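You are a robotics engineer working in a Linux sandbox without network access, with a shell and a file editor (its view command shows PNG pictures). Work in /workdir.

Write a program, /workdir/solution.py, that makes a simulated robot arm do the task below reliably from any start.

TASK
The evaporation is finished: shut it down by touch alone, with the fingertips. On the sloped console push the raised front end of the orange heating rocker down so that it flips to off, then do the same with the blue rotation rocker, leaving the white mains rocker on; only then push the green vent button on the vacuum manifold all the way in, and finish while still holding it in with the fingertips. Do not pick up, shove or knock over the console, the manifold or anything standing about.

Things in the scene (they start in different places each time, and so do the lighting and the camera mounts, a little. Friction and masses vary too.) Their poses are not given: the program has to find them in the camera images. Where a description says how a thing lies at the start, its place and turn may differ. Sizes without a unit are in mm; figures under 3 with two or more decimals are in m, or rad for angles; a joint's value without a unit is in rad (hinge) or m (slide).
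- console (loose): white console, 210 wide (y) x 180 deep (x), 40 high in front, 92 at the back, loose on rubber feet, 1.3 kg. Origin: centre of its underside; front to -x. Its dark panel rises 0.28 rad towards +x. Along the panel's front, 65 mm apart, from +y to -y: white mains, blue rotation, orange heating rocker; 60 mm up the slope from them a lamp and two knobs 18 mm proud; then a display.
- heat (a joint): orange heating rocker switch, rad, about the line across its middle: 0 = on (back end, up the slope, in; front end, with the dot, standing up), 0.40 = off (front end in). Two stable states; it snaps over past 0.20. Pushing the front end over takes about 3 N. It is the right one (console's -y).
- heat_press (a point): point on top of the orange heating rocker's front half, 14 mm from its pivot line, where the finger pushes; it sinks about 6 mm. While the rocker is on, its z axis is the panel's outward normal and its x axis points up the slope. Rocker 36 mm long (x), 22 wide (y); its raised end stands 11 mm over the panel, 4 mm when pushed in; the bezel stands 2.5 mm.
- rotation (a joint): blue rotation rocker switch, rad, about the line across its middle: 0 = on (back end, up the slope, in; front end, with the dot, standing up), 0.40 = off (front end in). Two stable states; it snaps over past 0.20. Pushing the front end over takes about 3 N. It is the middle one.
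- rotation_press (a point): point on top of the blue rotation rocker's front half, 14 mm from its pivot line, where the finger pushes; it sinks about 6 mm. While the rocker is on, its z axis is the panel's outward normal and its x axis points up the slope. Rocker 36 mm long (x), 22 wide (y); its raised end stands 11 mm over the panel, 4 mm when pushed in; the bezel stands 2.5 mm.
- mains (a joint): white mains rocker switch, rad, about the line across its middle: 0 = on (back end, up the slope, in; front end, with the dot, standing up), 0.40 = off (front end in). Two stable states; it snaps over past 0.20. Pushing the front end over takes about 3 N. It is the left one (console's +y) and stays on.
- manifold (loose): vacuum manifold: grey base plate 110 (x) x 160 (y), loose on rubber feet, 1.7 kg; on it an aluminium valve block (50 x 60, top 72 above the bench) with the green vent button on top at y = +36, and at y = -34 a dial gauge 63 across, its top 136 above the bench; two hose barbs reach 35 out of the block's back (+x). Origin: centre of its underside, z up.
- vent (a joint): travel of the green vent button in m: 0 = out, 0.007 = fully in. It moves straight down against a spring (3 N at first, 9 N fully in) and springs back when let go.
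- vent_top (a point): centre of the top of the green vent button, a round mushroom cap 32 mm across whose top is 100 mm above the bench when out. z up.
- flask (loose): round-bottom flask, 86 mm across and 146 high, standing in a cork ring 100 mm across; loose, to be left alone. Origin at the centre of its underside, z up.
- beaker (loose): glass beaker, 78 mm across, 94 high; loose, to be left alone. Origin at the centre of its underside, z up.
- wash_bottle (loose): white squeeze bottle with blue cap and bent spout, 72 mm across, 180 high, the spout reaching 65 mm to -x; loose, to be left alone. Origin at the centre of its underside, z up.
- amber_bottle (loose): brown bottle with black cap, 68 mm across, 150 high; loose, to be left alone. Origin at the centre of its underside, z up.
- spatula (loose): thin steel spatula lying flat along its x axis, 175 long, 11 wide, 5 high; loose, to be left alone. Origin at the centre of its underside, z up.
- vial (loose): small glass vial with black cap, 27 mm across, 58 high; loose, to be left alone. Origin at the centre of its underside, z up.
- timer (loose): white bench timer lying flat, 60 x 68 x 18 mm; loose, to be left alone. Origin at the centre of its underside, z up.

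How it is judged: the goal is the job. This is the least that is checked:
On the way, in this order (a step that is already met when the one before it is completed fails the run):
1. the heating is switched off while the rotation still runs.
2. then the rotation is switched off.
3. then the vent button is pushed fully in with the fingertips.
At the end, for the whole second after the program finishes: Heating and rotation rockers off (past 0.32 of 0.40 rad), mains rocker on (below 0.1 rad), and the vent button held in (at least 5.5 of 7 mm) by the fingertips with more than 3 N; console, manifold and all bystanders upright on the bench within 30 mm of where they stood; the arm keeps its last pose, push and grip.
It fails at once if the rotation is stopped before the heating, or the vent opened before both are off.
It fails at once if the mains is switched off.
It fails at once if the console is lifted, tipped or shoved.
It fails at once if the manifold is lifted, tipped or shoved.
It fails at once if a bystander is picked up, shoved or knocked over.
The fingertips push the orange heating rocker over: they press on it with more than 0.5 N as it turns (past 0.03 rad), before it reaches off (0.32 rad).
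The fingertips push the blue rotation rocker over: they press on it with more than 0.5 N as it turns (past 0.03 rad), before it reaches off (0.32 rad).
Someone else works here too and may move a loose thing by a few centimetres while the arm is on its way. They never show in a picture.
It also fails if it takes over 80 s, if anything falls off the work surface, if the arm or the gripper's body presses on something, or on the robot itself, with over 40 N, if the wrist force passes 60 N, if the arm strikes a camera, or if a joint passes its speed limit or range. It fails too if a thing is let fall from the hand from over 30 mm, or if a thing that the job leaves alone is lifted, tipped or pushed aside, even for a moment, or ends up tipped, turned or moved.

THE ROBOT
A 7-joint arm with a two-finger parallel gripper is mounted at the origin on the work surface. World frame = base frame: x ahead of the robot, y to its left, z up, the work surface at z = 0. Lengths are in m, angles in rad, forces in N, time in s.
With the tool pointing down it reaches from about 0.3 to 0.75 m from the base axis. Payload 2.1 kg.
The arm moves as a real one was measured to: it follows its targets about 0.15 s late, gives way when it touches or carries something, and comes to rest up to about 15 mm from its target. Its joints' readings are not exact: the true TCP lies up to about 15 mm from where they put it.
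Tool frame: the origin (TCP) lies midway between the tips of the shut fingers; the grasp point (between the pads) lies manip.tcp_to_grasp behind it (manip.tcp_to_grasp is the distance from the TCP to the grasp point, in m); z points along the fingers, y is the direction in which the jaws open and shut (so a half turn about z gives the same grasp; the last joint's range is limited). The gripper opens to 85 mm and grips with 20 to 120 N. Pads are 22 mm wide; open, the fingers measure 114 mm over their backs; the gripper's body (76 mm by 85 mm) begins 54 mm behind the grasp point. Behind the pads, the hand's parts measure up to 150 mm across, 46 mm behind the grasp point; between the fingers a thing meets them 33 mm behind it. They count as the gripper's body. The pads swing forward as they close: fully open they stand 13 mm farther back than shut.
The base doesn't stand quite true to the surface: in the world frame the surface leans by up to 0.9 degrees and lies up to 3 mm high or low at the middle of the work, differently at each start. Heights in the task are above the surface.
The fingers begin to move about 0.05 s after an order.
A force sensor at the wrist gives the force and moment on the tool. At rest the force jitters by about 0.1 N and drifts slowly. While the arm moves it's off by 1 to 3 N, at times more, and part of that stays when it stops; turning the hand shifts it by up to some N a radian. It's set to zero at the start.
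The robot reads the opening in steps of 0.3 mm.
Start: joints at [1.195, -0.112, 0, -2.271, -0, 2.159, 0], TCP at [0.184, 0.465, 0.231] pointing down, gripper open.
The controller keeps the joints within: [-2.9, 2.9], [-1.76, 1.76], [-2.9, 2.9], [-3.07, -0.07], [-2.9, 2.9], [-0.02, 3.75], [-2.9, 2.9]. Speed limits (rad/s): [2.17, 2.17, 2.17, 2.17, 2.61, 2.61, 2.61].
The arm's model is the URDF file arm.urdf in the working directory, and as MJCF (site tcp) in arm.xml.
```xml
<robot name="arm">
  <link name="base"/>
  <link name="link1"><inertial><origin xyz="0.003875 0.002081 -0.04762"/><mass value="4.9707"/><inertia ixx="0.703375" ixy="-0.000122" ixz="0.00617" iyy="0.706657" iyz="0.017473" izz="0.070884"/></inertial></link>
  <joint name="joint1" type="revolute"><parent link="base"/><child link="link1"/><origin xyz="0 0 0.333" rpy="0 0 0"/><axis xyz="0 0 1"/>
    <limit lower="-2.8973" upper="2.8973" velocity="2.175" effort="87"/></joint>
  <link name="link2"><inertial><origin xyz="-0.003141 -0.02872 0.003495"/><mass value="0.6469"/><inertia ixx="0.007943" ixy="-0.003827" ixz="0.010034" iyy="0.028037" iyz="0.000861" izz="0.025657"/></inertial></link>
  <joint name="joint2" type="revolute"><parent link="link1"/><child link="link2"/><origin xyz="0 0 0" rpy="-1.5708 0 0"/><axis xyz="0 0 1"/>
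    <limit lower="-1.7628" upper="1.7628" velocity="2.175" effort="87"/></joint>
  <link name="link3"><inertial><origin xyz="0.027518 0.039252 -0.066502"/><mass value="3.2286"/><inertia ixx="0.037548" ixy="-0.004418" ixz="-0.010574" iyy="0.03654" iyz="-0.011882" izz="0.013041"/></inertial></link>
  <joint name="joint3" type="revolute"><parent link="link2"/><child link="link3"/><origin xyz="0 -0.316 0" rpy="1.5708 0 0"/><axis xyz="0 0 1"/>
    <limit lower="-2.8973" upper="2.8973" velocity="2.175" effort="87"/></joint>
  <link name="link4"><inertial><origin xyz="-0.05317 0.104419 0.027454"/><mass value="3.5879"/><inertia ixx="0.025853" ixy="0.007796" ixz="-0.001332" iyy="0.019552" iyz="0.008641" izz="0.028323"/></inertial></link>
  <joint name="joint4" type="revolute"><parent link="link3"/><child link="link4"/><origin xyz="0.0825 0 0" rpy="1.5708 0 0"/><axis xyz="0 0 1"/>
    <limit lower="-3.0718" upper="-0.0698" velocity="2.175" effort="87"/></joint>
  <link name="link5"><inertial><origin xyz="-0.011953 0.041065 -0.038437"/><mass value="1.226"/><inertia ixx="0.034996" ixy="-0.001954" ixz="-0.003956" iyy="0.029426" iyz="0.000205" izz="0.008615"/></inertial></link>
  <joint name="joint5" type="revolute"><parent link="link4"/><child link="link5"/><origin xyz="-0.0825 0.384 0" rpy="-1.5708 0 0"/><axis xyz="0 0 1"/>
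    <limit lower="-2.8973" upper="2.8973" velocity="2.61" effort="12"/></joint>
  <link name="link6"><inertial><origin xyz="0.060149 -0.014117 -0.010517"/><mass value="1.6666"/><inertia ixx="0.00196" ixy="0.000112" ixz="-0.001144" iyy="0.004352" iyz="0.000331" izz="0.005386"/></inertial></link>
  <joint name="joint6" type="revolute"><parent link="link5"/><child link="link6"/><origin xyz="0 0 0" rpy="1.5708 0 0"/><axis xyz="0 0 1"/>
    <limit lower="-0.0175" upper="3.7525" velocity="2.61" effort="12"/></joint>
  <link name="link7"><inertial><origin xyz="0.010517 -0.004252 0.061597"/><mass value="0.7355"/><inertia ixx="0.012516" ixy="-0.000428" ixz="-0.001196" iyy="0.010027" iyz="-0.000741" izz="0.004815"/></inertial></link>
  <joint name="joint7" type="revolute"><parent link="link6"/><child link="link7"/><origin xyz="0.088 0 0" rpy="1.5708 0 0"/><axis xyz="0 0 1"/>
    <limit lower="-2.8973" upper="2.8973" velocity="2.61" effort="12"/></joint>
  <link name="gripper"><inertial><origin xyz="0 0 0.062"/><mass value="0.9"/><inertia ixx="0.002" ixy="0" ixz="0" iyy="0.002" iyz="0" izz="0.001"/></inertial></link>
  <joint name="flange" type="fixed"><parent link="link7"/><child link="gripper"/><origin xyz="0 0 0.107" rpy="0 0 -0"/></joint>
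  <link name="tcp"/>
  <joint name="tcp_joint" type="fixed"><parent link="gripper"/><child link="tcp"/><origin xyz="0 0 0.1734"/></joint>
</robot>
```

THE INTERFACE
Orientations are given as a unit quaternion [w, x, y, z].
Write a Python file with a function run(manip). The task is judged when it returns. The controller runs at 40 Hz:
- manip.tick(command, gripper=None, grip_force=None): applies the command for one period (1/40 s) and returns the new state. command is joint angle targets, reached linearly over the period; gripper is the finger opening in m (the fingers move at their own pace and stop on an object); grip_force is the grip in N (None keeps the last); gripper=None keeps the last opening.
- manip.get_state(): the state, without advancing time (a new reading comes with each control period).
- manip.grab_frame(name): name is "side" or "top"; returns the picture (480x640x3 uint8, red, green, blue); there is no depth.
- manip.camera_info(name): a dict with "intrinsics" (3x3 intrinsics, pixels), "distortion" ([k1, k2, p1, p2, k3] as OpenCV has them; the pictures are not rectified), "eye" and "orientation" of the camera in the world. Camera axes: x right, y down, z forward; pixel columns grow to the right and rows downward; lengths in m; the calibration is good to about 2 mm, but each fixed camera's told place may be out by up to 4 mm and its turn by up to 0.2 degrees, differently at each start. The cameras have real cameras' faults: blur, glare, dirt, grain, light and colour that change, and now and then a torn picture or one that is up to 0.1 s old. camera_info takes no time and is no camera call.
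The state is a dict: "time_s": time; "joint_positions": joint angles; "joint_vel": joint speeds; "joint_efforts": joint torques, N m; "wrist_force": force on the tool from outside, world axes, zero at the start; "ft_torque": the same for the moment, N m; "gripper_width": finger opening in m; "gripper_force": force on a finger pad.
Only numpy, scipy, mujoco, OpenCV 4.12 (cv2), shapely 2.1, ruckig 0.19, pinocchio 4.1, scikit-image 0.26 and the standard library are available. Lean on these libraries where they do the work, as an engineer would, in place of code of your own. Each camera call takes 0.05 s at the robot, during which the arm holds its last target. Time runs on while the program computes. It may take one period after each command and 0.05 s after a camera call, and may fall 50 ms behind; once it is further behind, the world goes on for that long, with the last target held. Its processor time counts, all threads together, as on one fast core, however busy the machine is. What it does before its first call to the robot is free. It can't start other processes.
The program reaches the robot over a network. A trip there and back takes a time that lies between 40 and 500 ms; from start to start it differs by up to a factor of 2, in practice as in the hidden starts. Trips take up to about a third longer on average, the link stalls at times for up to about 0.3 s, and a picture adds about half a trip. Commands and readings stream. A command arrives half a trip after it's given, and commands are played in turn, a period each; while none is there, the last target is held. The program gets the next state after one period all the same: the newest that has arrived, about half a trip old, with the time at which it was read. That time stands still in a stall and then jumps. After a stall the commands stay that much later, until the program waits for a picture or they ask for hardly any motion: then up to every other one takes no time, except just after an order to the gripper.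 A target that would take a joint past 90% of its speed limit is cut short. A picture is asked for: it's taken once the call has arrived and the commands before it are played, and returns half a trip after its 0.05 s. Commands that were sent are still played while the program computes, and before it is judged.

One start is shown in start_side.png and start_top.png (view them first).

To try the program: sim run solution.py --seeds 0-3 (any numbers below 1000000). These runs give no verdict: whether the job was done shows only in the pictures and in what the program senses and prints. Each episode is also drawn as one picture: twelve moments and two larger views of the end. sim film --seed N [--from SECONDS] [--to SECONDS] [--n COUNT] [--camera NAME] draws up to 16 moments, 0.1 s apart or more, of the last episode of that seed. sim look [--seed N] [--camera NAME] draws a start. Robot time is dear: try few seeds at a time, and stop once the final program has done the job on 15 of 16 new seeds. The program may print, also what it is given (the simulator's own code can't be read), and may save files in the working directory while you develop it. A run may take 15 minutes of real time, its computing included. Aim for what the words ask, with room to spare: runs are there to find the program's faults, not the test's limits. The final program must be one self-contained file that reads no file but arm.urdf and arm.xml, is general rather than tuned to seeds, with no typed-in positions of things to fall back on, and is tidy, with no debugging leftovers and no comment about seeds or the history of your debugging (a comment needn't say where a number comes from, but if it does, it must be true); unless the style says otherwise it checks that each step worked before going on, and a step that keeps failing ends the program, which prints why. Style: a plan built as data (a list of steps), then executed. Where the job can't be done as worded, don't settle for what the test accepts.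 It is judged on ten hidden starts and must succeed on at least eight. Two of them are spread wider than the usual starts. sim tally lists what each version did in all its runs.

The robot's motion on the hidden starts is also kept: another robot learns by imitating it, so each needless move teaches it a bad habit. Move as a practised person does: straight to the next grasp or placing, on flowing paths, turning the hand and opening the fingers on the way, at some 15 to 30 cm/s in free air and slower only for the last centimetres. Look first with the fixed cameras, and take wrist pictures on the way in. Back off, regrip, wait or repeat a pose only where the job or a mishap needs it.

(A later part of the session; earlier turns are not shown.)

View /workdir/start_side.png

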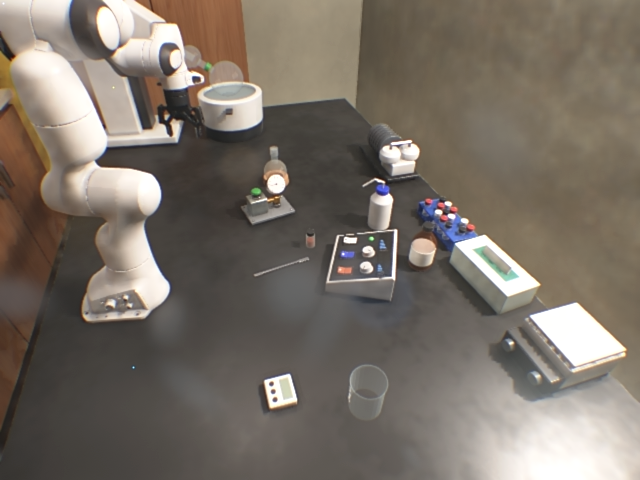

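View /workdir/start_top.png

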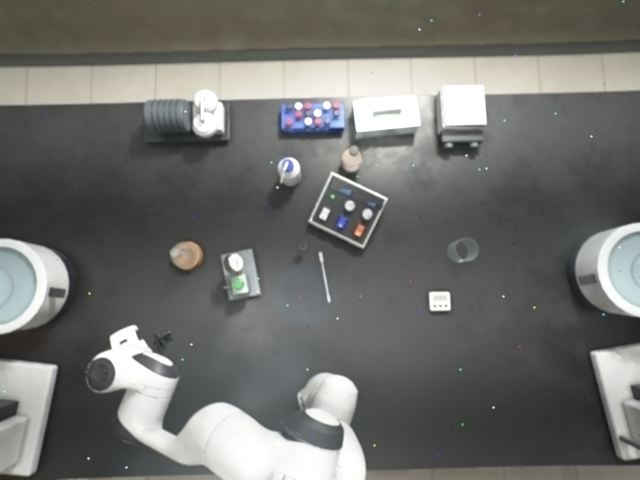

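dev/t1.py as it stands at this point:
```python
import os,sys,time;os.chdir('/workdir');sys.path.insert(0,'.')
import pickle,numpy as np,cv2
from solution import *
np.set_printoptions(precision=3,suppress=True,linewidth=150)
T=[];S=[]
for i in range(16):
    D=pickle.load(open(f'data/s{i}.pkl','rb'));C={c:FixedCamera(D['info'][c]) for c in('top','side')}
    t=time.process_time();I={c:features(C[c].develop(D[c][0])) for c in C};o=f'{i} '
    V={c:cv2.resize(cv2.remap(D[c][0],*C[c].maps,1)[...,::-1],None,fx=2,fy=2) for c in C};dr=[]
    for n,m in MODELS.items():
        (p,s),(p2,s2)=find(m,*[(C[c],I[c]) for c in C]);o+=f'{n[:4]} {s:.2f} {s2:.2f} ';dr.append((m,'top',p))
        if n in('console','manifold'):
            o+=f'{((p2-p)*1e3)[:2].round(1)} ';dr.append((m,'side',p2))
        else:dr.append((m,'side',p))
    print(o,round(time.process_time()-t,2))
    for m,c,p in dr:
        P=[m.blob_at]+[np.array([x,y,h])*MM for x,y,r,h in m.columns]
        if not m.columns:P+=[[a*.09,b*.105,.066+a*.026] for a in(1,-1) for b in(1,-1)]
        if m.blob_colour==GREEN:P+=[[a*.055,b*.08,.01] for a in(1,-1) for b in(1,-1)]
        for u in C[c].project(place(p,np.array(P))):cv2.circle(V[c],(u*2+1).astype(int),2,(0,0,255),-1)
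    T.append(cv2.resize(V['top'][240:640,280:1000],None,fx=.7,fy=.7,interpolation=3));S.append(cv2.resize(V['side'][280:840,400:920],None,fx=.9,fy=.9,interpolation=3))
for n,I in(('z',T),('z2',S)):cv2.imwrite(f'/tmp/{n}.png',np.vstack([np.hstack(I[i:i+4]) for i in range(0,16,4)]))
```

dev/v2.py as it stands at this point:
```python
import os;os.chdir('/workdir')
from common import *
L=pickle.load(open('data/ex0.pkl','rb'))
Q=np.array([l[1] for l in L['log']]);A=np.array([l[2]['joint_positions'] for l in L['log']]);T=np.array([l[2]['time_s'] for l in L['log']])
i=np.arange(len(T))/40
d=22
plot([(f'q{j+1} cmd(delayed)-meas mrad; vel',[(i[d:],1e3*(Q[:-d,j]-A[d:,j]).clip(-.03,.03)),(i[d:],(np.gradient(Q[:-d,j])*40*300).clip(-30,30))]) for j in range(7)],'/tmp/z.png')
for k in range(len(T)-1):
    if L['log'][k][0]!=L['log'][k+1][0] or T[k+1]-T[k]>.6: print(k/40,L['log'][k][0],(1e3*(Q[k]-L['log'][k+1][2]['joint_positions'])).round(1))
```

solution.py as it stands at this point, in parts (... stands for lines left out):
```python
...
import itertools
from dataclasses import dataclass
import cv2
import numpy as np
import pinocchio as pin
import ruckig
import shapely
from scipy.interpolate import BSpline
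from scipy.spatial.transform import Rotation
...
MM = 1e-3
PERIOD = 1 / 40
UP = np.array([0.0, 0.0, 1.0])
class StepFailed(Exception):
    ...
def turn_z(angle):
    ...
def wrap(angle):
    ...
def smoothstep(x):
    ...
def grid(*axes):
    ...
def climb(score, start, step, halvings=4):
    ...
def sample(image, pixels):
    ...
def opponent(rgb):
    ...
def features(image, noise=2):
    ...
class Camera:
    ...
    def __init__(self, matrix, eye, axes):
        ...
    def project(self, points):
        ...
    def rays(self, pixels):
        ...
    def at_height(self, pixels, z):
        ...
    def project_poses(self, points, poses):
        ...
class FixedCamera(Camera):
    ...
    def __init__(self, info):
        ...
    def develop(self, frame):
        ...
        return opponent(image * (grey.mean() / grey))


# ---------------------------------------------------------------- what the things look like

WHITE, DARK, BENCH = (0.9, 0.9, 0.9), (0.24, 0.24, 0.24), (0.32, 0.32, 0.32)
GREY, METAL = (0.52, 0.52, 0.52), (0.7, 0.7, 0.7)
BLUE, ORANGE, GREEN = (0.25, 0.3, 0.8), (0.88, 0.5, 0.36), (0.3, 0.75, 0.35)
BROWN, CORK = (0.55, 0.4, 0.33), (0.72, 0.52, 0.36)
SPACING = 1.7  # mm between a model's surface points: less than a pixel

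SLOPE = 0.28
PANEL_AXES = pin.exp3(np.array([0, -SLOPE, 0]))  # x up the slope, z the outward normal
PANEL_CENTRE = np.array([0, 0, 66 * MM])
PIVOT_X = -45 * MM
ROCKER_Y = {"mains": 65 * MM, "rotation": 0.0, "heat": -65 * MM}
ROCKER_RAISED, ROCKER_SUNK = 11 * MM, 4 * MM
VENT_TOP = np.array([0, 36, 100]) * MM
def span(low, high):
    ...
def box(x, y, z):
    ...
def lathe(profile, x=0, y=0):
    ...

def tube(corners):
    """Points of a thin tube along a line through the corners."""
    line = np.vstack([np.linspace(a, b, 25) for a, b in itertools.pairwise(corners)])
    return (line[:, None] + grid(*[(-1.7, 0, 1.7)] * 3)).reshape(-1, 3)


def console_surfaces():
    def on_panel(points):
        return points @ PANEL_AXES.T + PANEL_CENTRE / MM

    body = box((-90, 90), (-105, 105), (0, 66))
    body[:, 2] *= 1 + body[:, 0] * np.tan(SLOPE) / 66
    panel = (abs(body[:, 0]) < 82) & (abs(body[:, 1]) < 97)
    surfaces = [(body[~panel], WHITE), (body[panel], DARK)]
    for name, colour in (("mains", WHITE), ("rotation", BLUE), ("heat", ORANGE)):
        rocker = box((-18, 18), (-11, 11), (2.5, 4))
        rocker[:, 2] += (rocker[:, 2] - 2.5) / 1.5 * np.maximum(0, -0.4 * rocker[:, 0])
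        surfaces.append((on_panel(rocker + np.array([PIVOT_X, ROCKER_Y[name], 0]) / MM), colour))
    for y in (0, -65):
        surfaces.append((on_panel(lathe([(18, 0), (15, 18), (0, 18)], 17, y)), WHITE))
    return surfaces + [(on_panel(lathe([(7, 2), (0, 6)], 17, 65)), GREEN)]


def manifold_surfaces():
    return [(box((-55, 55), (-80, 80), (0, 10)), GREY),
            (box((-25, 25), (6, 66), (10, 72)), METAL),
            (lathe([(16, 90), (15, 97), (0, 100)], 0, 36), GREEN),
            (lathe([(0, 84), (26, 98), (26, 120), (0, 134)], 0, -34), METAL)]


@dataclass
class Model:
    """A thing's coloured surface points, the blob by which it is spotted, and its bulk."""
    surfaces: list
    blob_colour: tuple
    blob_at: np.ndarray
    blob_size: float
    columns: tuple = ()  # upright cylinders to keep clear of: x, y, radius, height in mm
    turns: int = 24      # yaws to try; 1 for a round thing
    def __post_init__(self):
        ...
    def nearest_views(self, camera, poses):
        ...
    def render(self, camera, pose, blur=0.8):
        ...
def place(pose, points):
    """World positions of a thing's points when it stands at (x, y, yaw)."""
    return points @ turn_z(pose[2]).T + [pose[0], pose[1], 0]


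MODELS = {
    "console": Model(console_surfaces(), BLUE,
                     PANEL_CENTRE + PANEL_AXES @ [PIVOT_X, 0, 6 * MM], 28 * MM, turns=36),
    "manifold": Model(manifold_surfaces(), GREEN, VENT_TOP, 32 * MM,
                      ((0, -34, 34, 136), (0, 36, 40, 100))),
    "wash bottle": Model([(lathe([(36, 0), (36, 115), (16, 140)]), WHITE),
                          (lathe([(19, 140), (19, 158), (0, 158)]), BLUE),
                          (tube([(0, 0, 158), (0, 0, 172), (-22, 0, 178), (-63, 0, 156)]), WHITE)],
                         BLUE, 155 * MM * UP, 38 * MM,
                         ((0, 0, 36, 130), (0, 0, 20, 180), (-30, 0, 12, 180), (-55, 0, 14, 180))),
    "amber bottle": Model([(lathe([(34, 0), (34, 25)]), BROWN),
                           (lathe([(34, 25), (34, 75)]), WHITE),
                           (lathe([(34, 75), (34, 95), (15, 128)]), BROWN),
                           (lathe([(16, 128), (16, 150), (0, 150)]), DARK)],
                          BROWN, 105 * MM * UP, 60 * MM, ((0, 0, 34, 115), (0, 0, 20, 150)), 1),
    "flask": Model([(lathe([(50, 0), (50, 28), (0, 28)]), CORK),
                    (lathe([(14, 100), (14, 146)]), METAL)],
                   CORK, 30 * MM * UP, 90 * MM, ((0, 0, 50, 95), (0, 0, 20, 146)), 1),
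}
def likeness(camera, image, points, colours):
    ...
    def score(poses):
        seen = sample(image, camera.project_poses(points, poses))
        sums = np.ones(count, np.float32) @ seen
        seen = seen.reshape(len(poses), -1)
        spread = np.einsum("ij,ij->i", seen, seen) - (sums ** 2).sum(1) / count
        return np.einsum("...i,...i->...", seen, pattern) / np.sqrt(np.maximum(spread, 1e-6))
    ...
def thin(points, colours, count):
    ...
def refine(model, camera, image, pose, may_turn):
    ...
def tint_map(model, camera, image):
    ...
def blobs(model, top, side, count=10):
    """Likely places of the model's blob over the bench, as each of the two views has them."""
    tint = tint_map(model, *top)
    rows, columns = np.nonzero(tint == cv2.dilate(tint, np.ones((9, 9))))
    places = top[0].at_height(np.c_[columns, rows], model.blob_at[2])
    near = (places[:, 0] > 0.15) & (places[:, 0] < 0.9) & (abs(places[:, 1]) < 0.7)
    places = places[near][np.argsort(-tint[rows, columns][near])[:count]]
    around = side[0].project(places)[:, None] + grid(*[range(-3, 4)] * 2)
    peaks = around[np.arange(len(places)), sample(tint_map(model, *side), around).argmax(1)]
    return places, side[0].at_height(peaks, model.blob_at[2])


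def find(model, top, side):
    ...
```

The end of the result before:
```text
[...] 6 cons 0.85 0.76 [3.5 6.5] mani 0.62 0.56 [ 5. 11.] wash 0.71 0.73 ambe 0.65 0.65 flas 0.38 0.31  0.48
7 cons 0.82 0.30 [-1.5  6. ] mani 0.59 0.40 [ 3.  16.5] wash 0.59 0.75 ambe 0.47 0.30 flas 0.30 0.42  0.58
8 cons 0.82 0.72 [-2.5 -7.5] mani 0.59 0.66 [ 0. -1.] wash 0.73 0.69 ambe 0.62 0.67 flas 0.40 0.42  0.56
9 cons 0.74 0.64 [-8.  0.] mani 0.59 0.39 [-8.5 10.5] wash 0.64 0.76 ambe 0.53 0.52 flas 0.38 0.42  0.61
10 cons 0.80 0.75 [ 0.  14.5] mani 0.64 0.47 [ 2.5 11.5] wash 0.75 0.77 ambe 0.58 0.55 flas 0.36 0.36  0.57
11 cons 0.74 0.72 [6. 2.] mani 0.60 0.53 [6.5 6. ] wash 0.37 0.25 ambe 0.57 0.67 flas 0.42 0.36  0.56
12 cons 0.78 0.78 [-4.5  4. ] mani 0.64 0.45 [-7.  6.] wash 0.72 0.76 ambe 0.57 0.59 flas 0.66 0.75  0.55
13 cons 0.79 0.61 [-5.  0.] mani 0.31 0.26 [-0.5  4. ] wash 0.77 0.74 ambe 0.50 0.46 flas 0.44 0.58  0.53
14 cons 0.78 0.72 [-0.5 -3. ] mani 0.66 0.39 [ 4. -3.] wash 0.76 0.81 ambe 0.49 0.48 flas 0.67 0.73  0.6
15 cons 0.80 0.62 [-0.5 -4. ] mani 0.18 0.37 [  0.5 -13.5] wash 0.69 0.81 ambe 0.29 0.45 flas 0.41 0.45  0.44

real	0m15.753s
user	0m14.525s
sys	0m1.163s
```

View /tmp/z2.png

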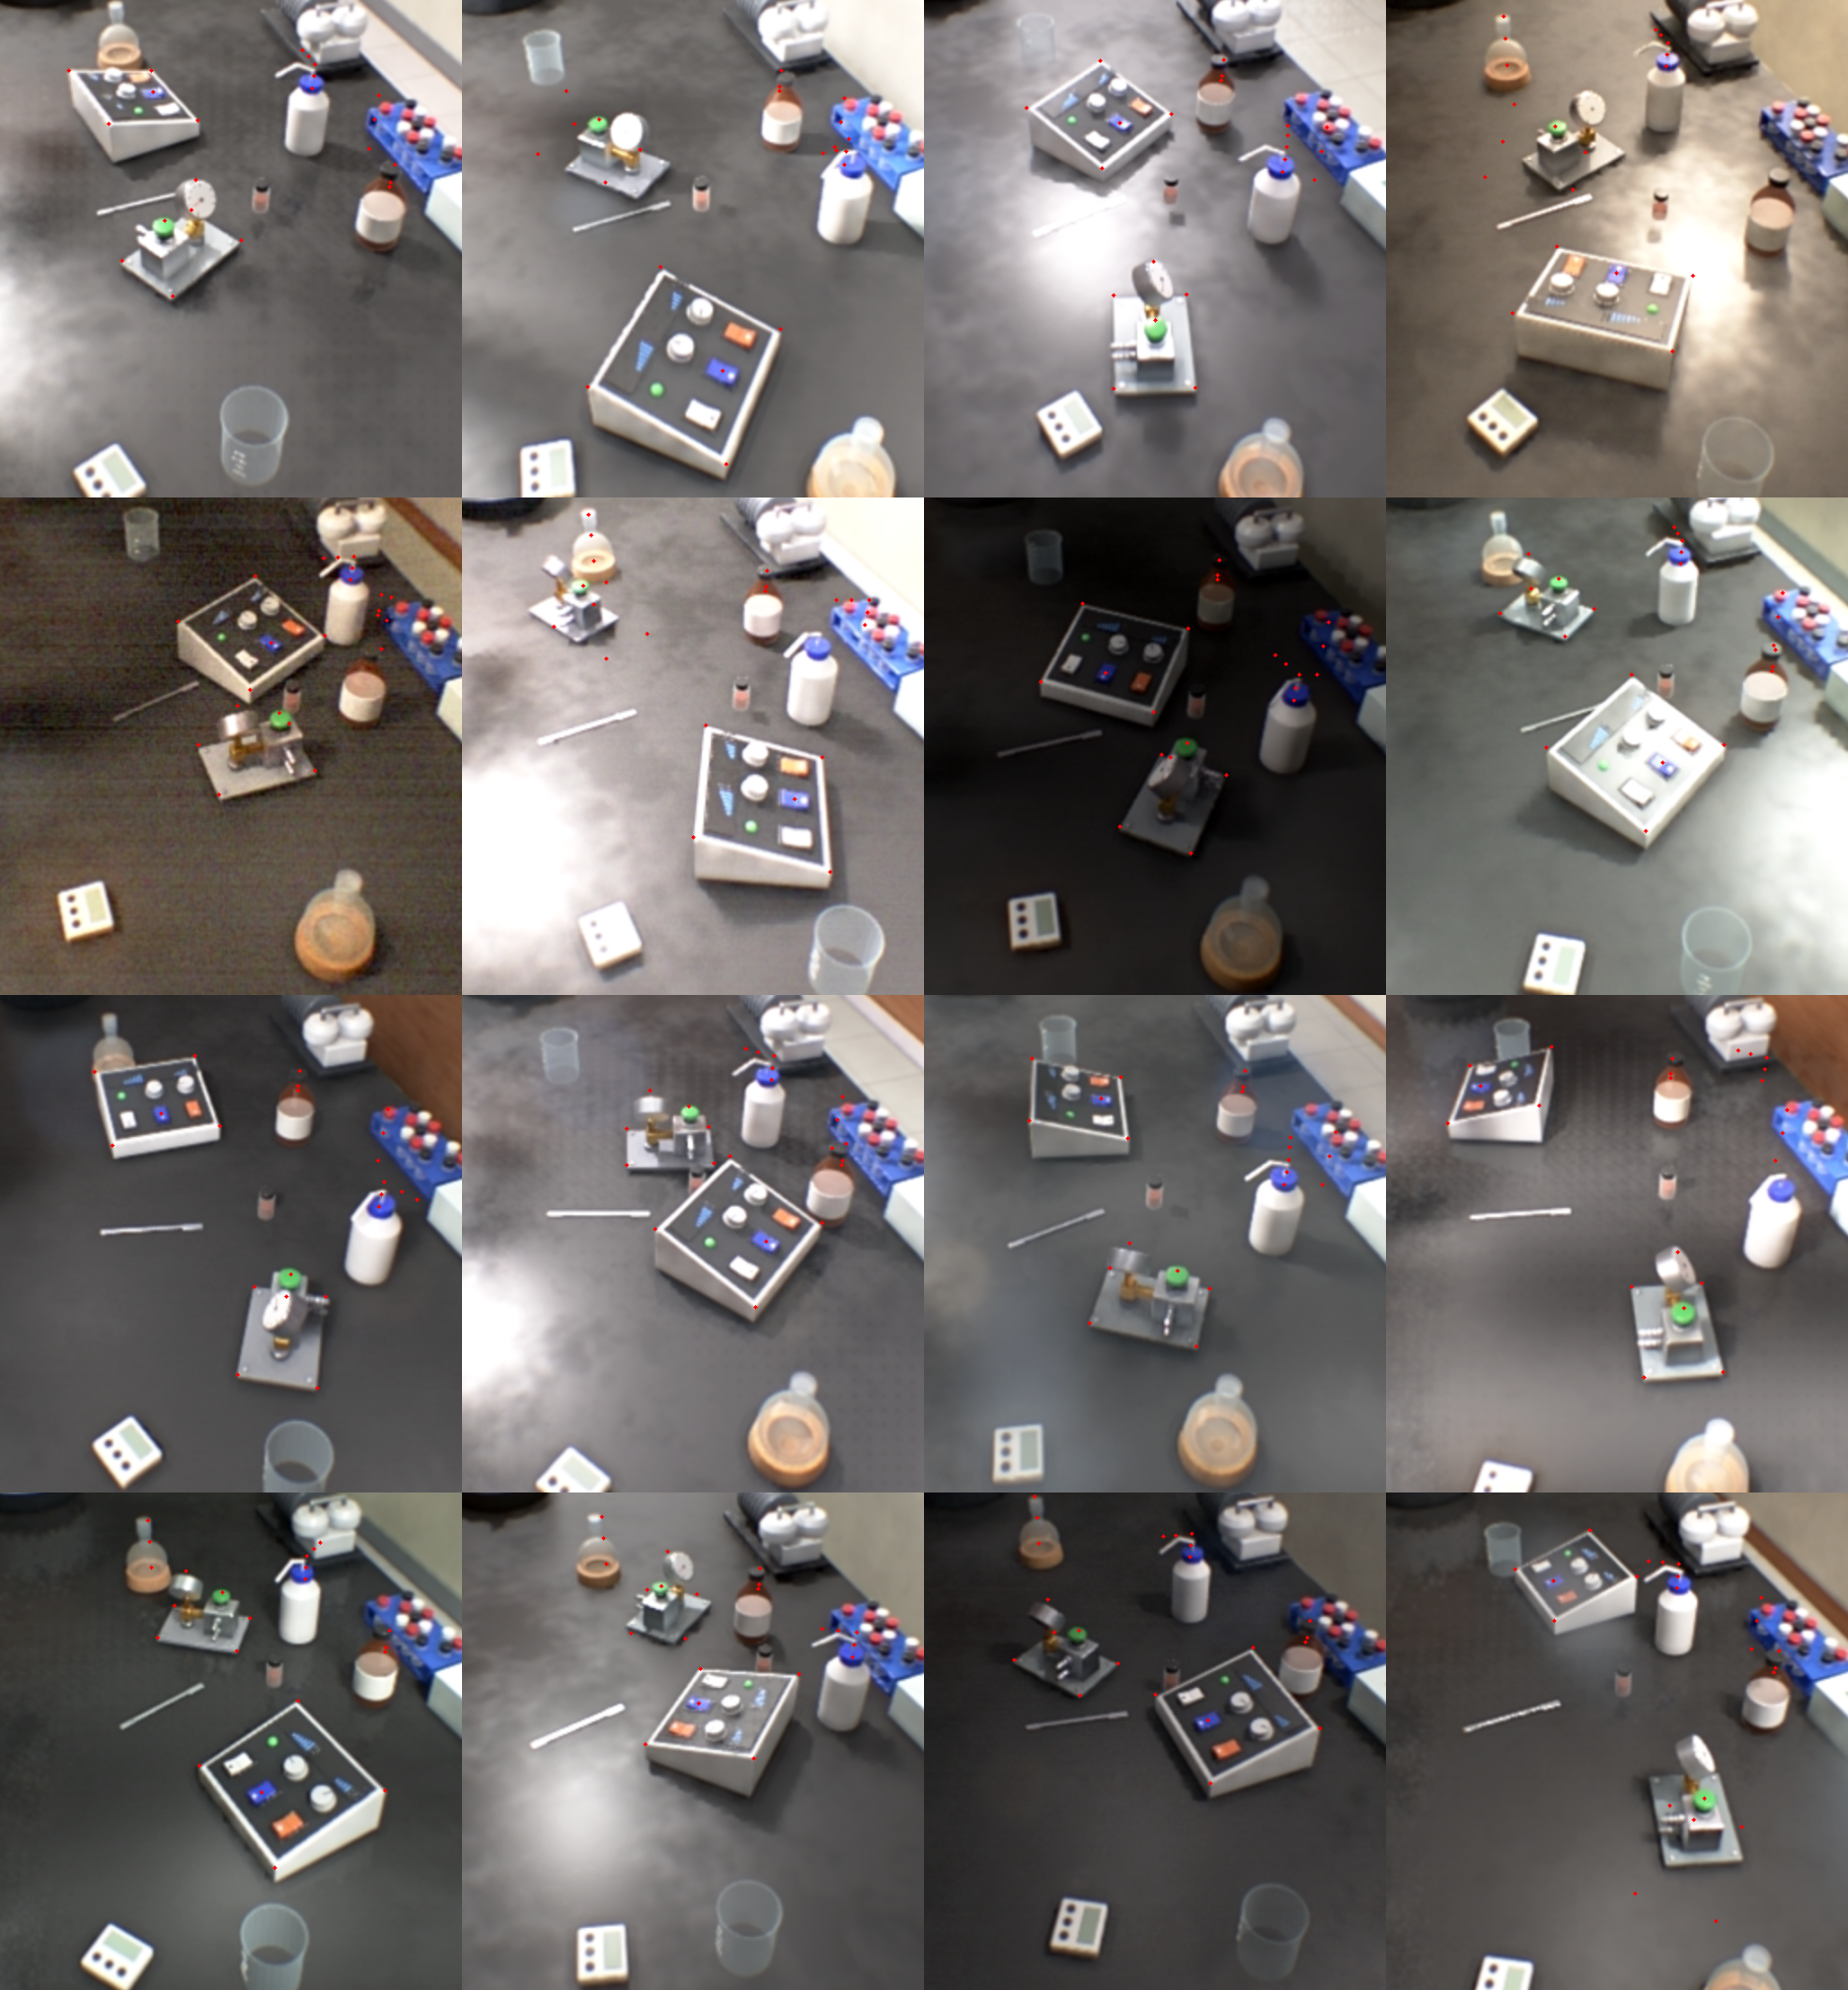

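```bash
cd /workdir; sed -i 's/    tint = image\[..., 1:\] - cv2.blur.*/    tint = image[..., 1:]/' solution.py
cat > dev/t2.py <<'E'
import os,sys,time;os.chdir('/workdir');sys.path.insert(0,'.')
import pickle,numpy as np,cv2
from solution import *
R=[]
for i,n in[(1,'manifold'),(3,'manifold'),(15,'manifold'),(13,'manifold'),(0,'wash bottle'),(2,'wash bottle'),(9,'wash bottle'),(10,'wash bottle')]:
    D=pickle.load(open(f'data/s{i}.pkl','rb'));C={c:FixedCamera(D['info'][c]) for c in('top','side')}
    I={c:features(C[c].develop(D[c][0])) for c in C};m=MODELS[n];r=find(m,*[(C[c],I[c]) for c in C]);row=[]
    for c,(p,s) in zip(C,r):
        P,col=m.render(C[c],p);u=C[c].project(place(p,P)).round().astype(int);M=np.zeros_like(I[c]);M[u[:,1],u[:,0]]=col
        x,y=C[c].project(place(p,np.array([0,0,.1]))).astype(int)
        f=lambda F:((F@np.linalg.inv(opponent(np.eye(3,dtype='f'))))*80+128).clip(0,255).astype('u1')
        row+=[cv2.resize(a[y-40:y+40,x-40:x+40,::-1],None,fx=3,fy=3,interpolation=2) for a in(cv2.remap(D[c][0],*C[c].maps,1),f(I[c]),f(M))]
    R.append(np.hstack(row))
cv2.imwrite('/tmp/z.png',np.vstack(R))
E
python dev/t2.py
```

View /tmp/z.png

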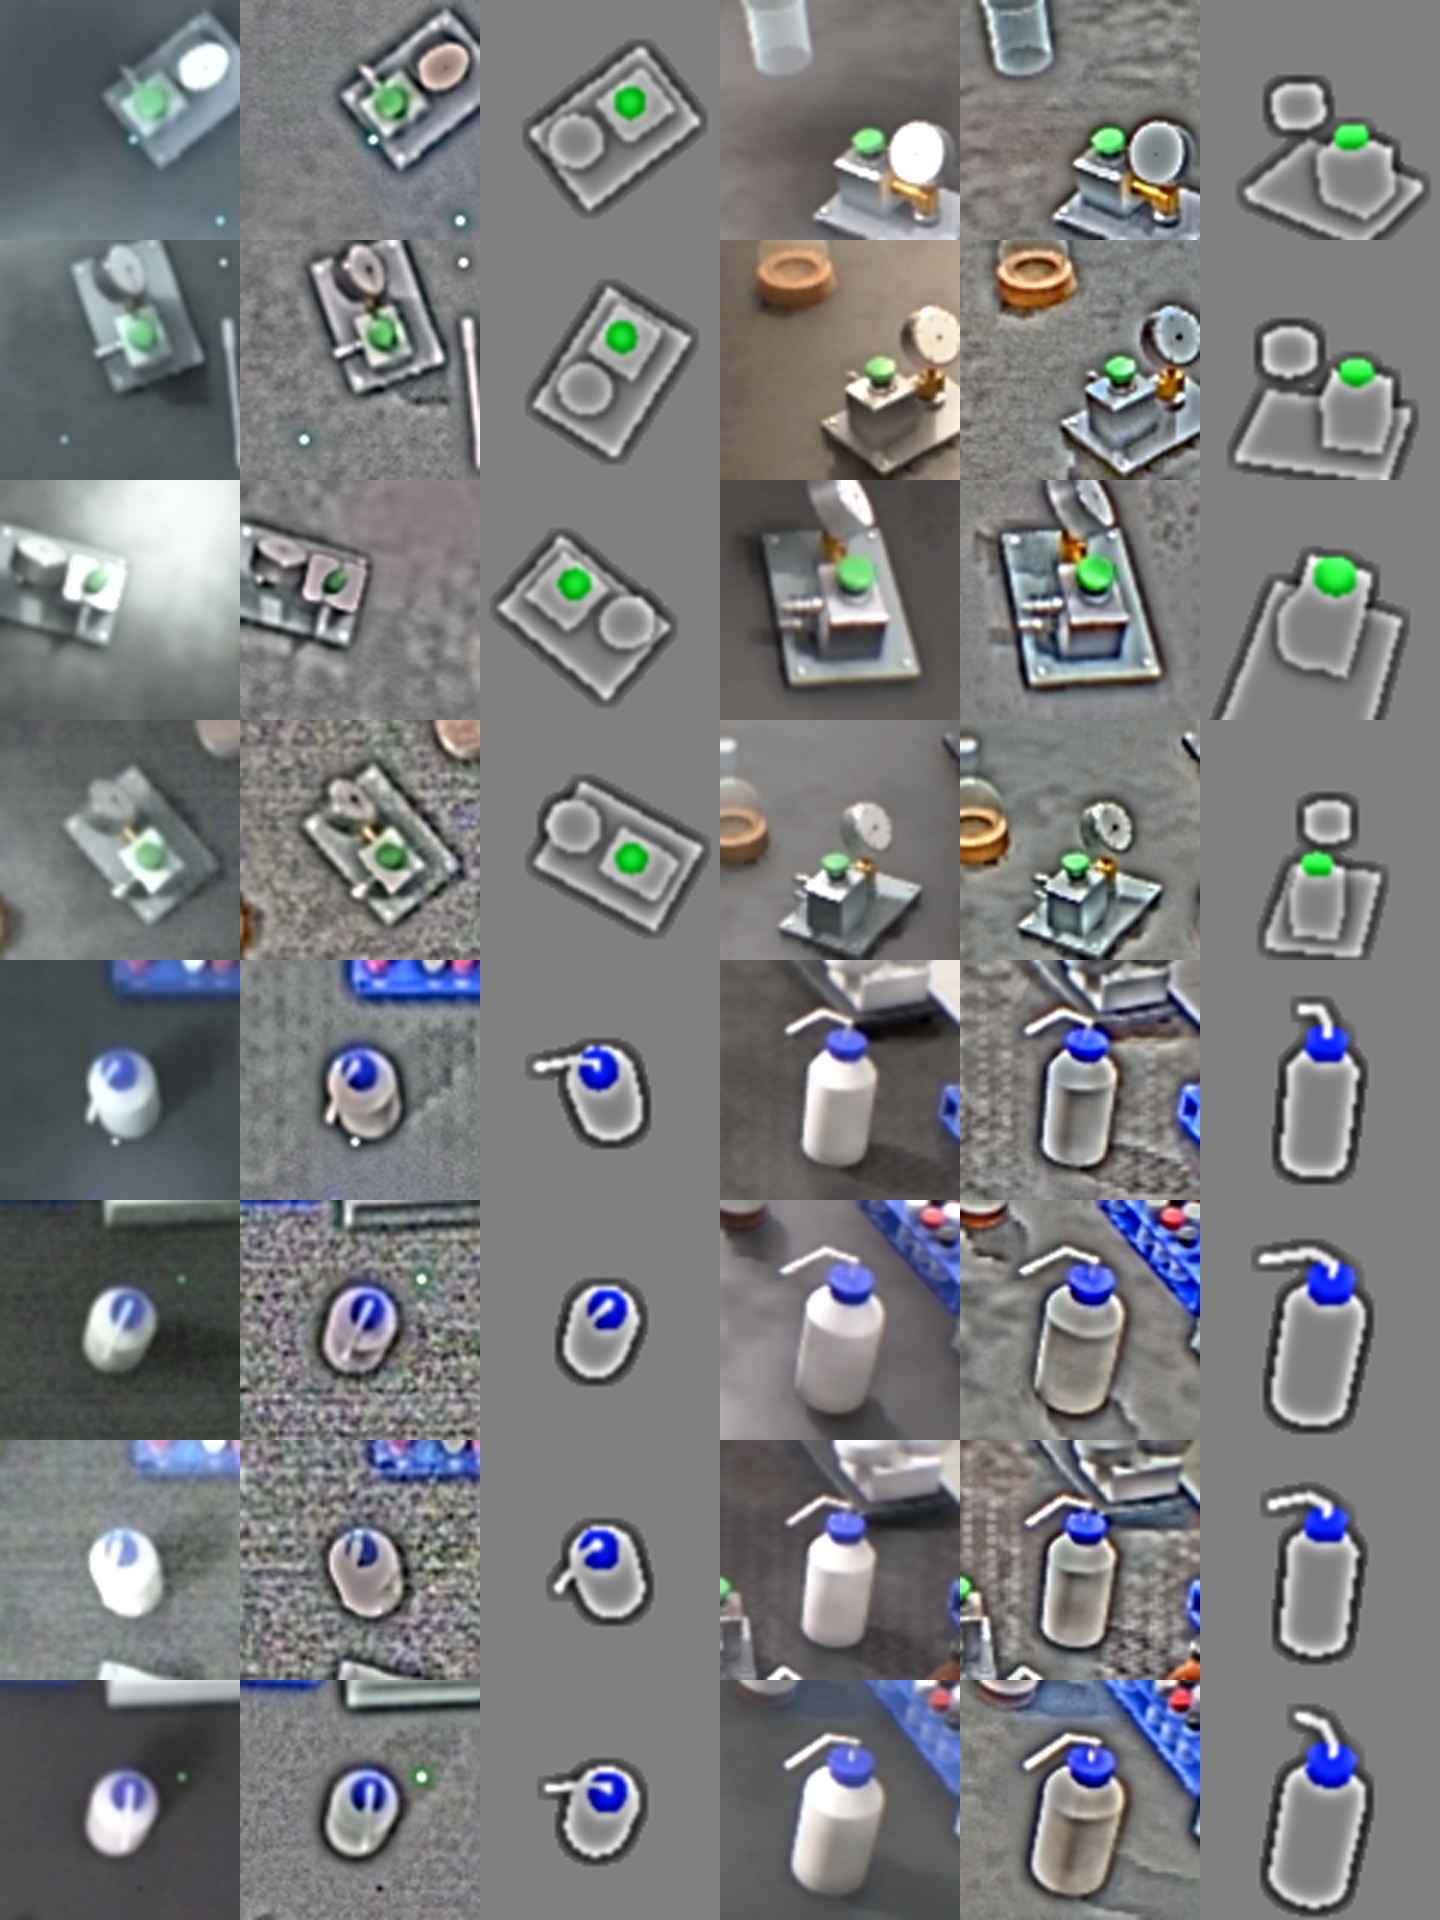

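```bash
cd /workdir; python - <<'E'
s=open('solution.py').read()
a=s.index("def tube(");b=s.index("def console_surfaces");s=s[:a]+s[b:]
s=s.replace('''    return [(box((-55, 55), (-80, 80), (0, 10)), GREY),
            (box((-25, 25), (6, 66), (10, 72)), METAL),
            (lathe([(16, 90), (15, 97), (0, 100)], 0, 36), GREEN),
            (lathe([(0, 84), (26, 98), (26, 120), (0, 134)], 0, -34), METAL)]''','''    gauge = lathe([(0, -10), (30, -10), (30, 10), (0, 10)]) @ pin.exp3(np.array([0, 0.9, 0]))
    return [(box((-54, 54), (-79, 79), (0, 9)), GREY),
            (box((-24, 24), (7, 65), (9, 70)), GREY),
            (box((-24, 24), (7, 65), (70, 72)), METAL),
            (lathe([(9, 72), (9, 90)], 0, 36), DARK),
            (lathe([(15, 91), (14, 97), (0, 100)], 0, 36), GREEN),
            (lathe([(9, 35), (9, 62)], 0, -34), BRASS),
            (box((-5, 5), (-34, 7), (45, 55)), BRASS),
            (gauge + [0, -34, 105], METAL)]''')
s=s.replace("BROWN, CORK = (0.55, 0.4, 0.33), (0.72, 0.52, 0.36)","BROWN, CORK, BRASS = (0.55, 0.42, 0.36), (0.72, 0.52, 0.36), (0.7, 0.52, 0.28)").replace("(0.3, 0.75, 0.35)","(0.4, 0.72, 0.42)")
a=s.index('    "wash bottle"');b=s.index('    "amber bottle"')
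s=s[:a]+'''    "wash bottle": Model([(lathe([(35, 0), (35, 110), (16, 134)]), WHITE),
                          (lathe([(18, 134), (18, 152), (0, 152)]), BLUE)],
                         BLUE, 148 * MM * UP, 36 * MM,
                         ((0, 0, 36, 125), (0, 0, 20, 180), (-30, 0, 12, 180), (-55, 0, 14, 170)), 1),
'''+s[b:]
s=s.replace("turns: int = 24 ","turns: int = 48 ").replace(", 28 * MM, turns=36)",", 28 * MM)")
s=s.replace("np.sqrt(np.maximum(spread, 1e-6))","np.sqrt(spread + 0.2 * count)").replace("count=10","count=6")
s=s.replace("(places[:, 0] < 0.9)","(places[:, 0] < 0.87)")
s+='''

def spout_yaw(views, poses):
    """The wash bottle's turn: the one that lays its spout along a bright line in both views."""
    spout = np.vstack([np.linspace((0, 0, 167), (-25, 0, 175), 8),
                       np.linspace((-25, 0, 175), (-62, 0, 148), 14)]) * MM
    yaws = np.arange(-np.pi, np.pi, 0.08)
    brightness = sum(sample(image[..., 0], camera.project_poses(spout, grid([x], [y], yaws))).sum(1)
                     for (camera, image), (x, y, _) in zip(views, poses))
    return yaws[brightness.argmax()]
'''
open('solution.py','w').write(s)
s=open('dev/t1.py').read()
s=s.replace("        if n in(","        if n[0]=='w':p[2]=spout_yaw([(C[c],I[c]) for c in C],[p,p2]);o+=f'yaw {p[2]:.2f} '\n        if n in(")
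open('dev/t1.py','w').write(s)
E
time OMP_NUM_THREADS=1 python dev/t1.py
```

View /tmp/z2.png

```text
0 cons 0.66 0.56 [-3.5  4.5] mani 0.62 0.52 [-3.5  3. ] wash 0.70 0.80 yaw -0.58 ambe 0.51 0.42 flas 0.48 0.44  0.5
1 cons 0.70 0.63 [  4. -10.] mani 0.56 0.54 [ 2.5 -9. ] wash 0.53 0.13 yaw 2.70 ambe 0.53 0.49 flas 0.28 0.39  0.48
2 cons 0.73 0.48 [-1.5  4.5] mani 0.54 0.41 [-2.  3.] wash 0.73 0.76 yaw -0.58 ambe 0.47 0.38 flas 0.57 0.55  0.33
3 cons 0.66 0.33 [ 0.  -2.5] mani 0.52 0.44 [-0.5  2.5] wash 0.55 0.46 yaw -1.14 ambe 0.46 0.21 flas 0.45 0.55  0.34
4 cons 0.76 0.59 [1.5 2.5] mani 0.56 0.56 [4. 8.] wash 0.72 0.75 yaw -0.10 ambe 0.50 0.41 flas 0.52 0.55  0.33
5 cons 0.69 0.59 [ 1. -3.] mani 0.42 0.42 [ 2.5 17.5] wash 0.36 0.30 yaw 1.98 ambe 0.23 0.33 flas 0.46 0.41  0.47
6 cons 0.75 0.71 [4.  6.5] mani 0.60 0.66 [ 4.5 11. ] wash 0.73 0.79 yaw 0.46 ambe 0.54 0.60 flas 0.49 0.59  0.33
7 cons 0.74 0.24 [-1.5  4. ] mani 0.58 0.54 [ 2.  15.5] wash 0.51 0.74 yaw -0.26 ambe 0.39 0.26 flas 0.49 0.44  0.31
8 cons 0.73 0.65 [-1.5 -4. ] mani 0.57 0.64 [-1.  -0.5] wash 0.71 0.72 yaw 0.38 ambe 0.52 0.57 flas 0.54 0.31  0.36
9 cons 0.63 0.56 [-8.   0.5] mani 0.53 0.51 [-8.   4.5] wash 0.55 0.78 yaw -0.26 ambe 0.45 0.45 flas 0.18 0.45  0.36
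10 cons 0.70 0.66 [-0.5 15. ] mani 0.59 0.57 [ 2. 10.] wash 0.74 0.76 yaw -0.18 ambe 0.49 0.42 flas 0.49 0.56  0.39
11 cons 0.61 0.61 [6. 2.] mani 0.51 0.61 [7.5 5. ] wash 0.29 0.34 yaw -2.58 ambe 0.41 0.57 flas 0.27 0.27  0.55
12 cons 0.70 0.67 [-3.5  5. ] mani 0.61 0.64 [-7.  5.] wash 0.68 0.79 yaw 0.22 ambe 0.53 0.53 flas 0.53 0.66  0.3
13 cons 0.70 0.50 [-5.  0.] mani 0.49 0.44 [-4.5  5.5] wash 0.71 0.76 yaw -0.58 ambe 0.40 0.37 flas 0.34 0.52  0.32
14 cons 0.68 0.64 [-0.5 -3. ] mani 0.59 0.63 [ 1.5 -3. ] wash 0.59 0.77 yaw -0.26 ambe 0.40 0.41 flas 0.54 0.65  0.35
15 cons 0.72 0.51 [-1.5 -3.5] mani 0.41 0.55 [-2.5 -4.5] wash 0.63 0.80 yaw -0.34 ambe 0.28 0.40 flas 0.41 0.53  0.36

real	0m11.738s
user	0m10.914s
sys	0m0.792s
```

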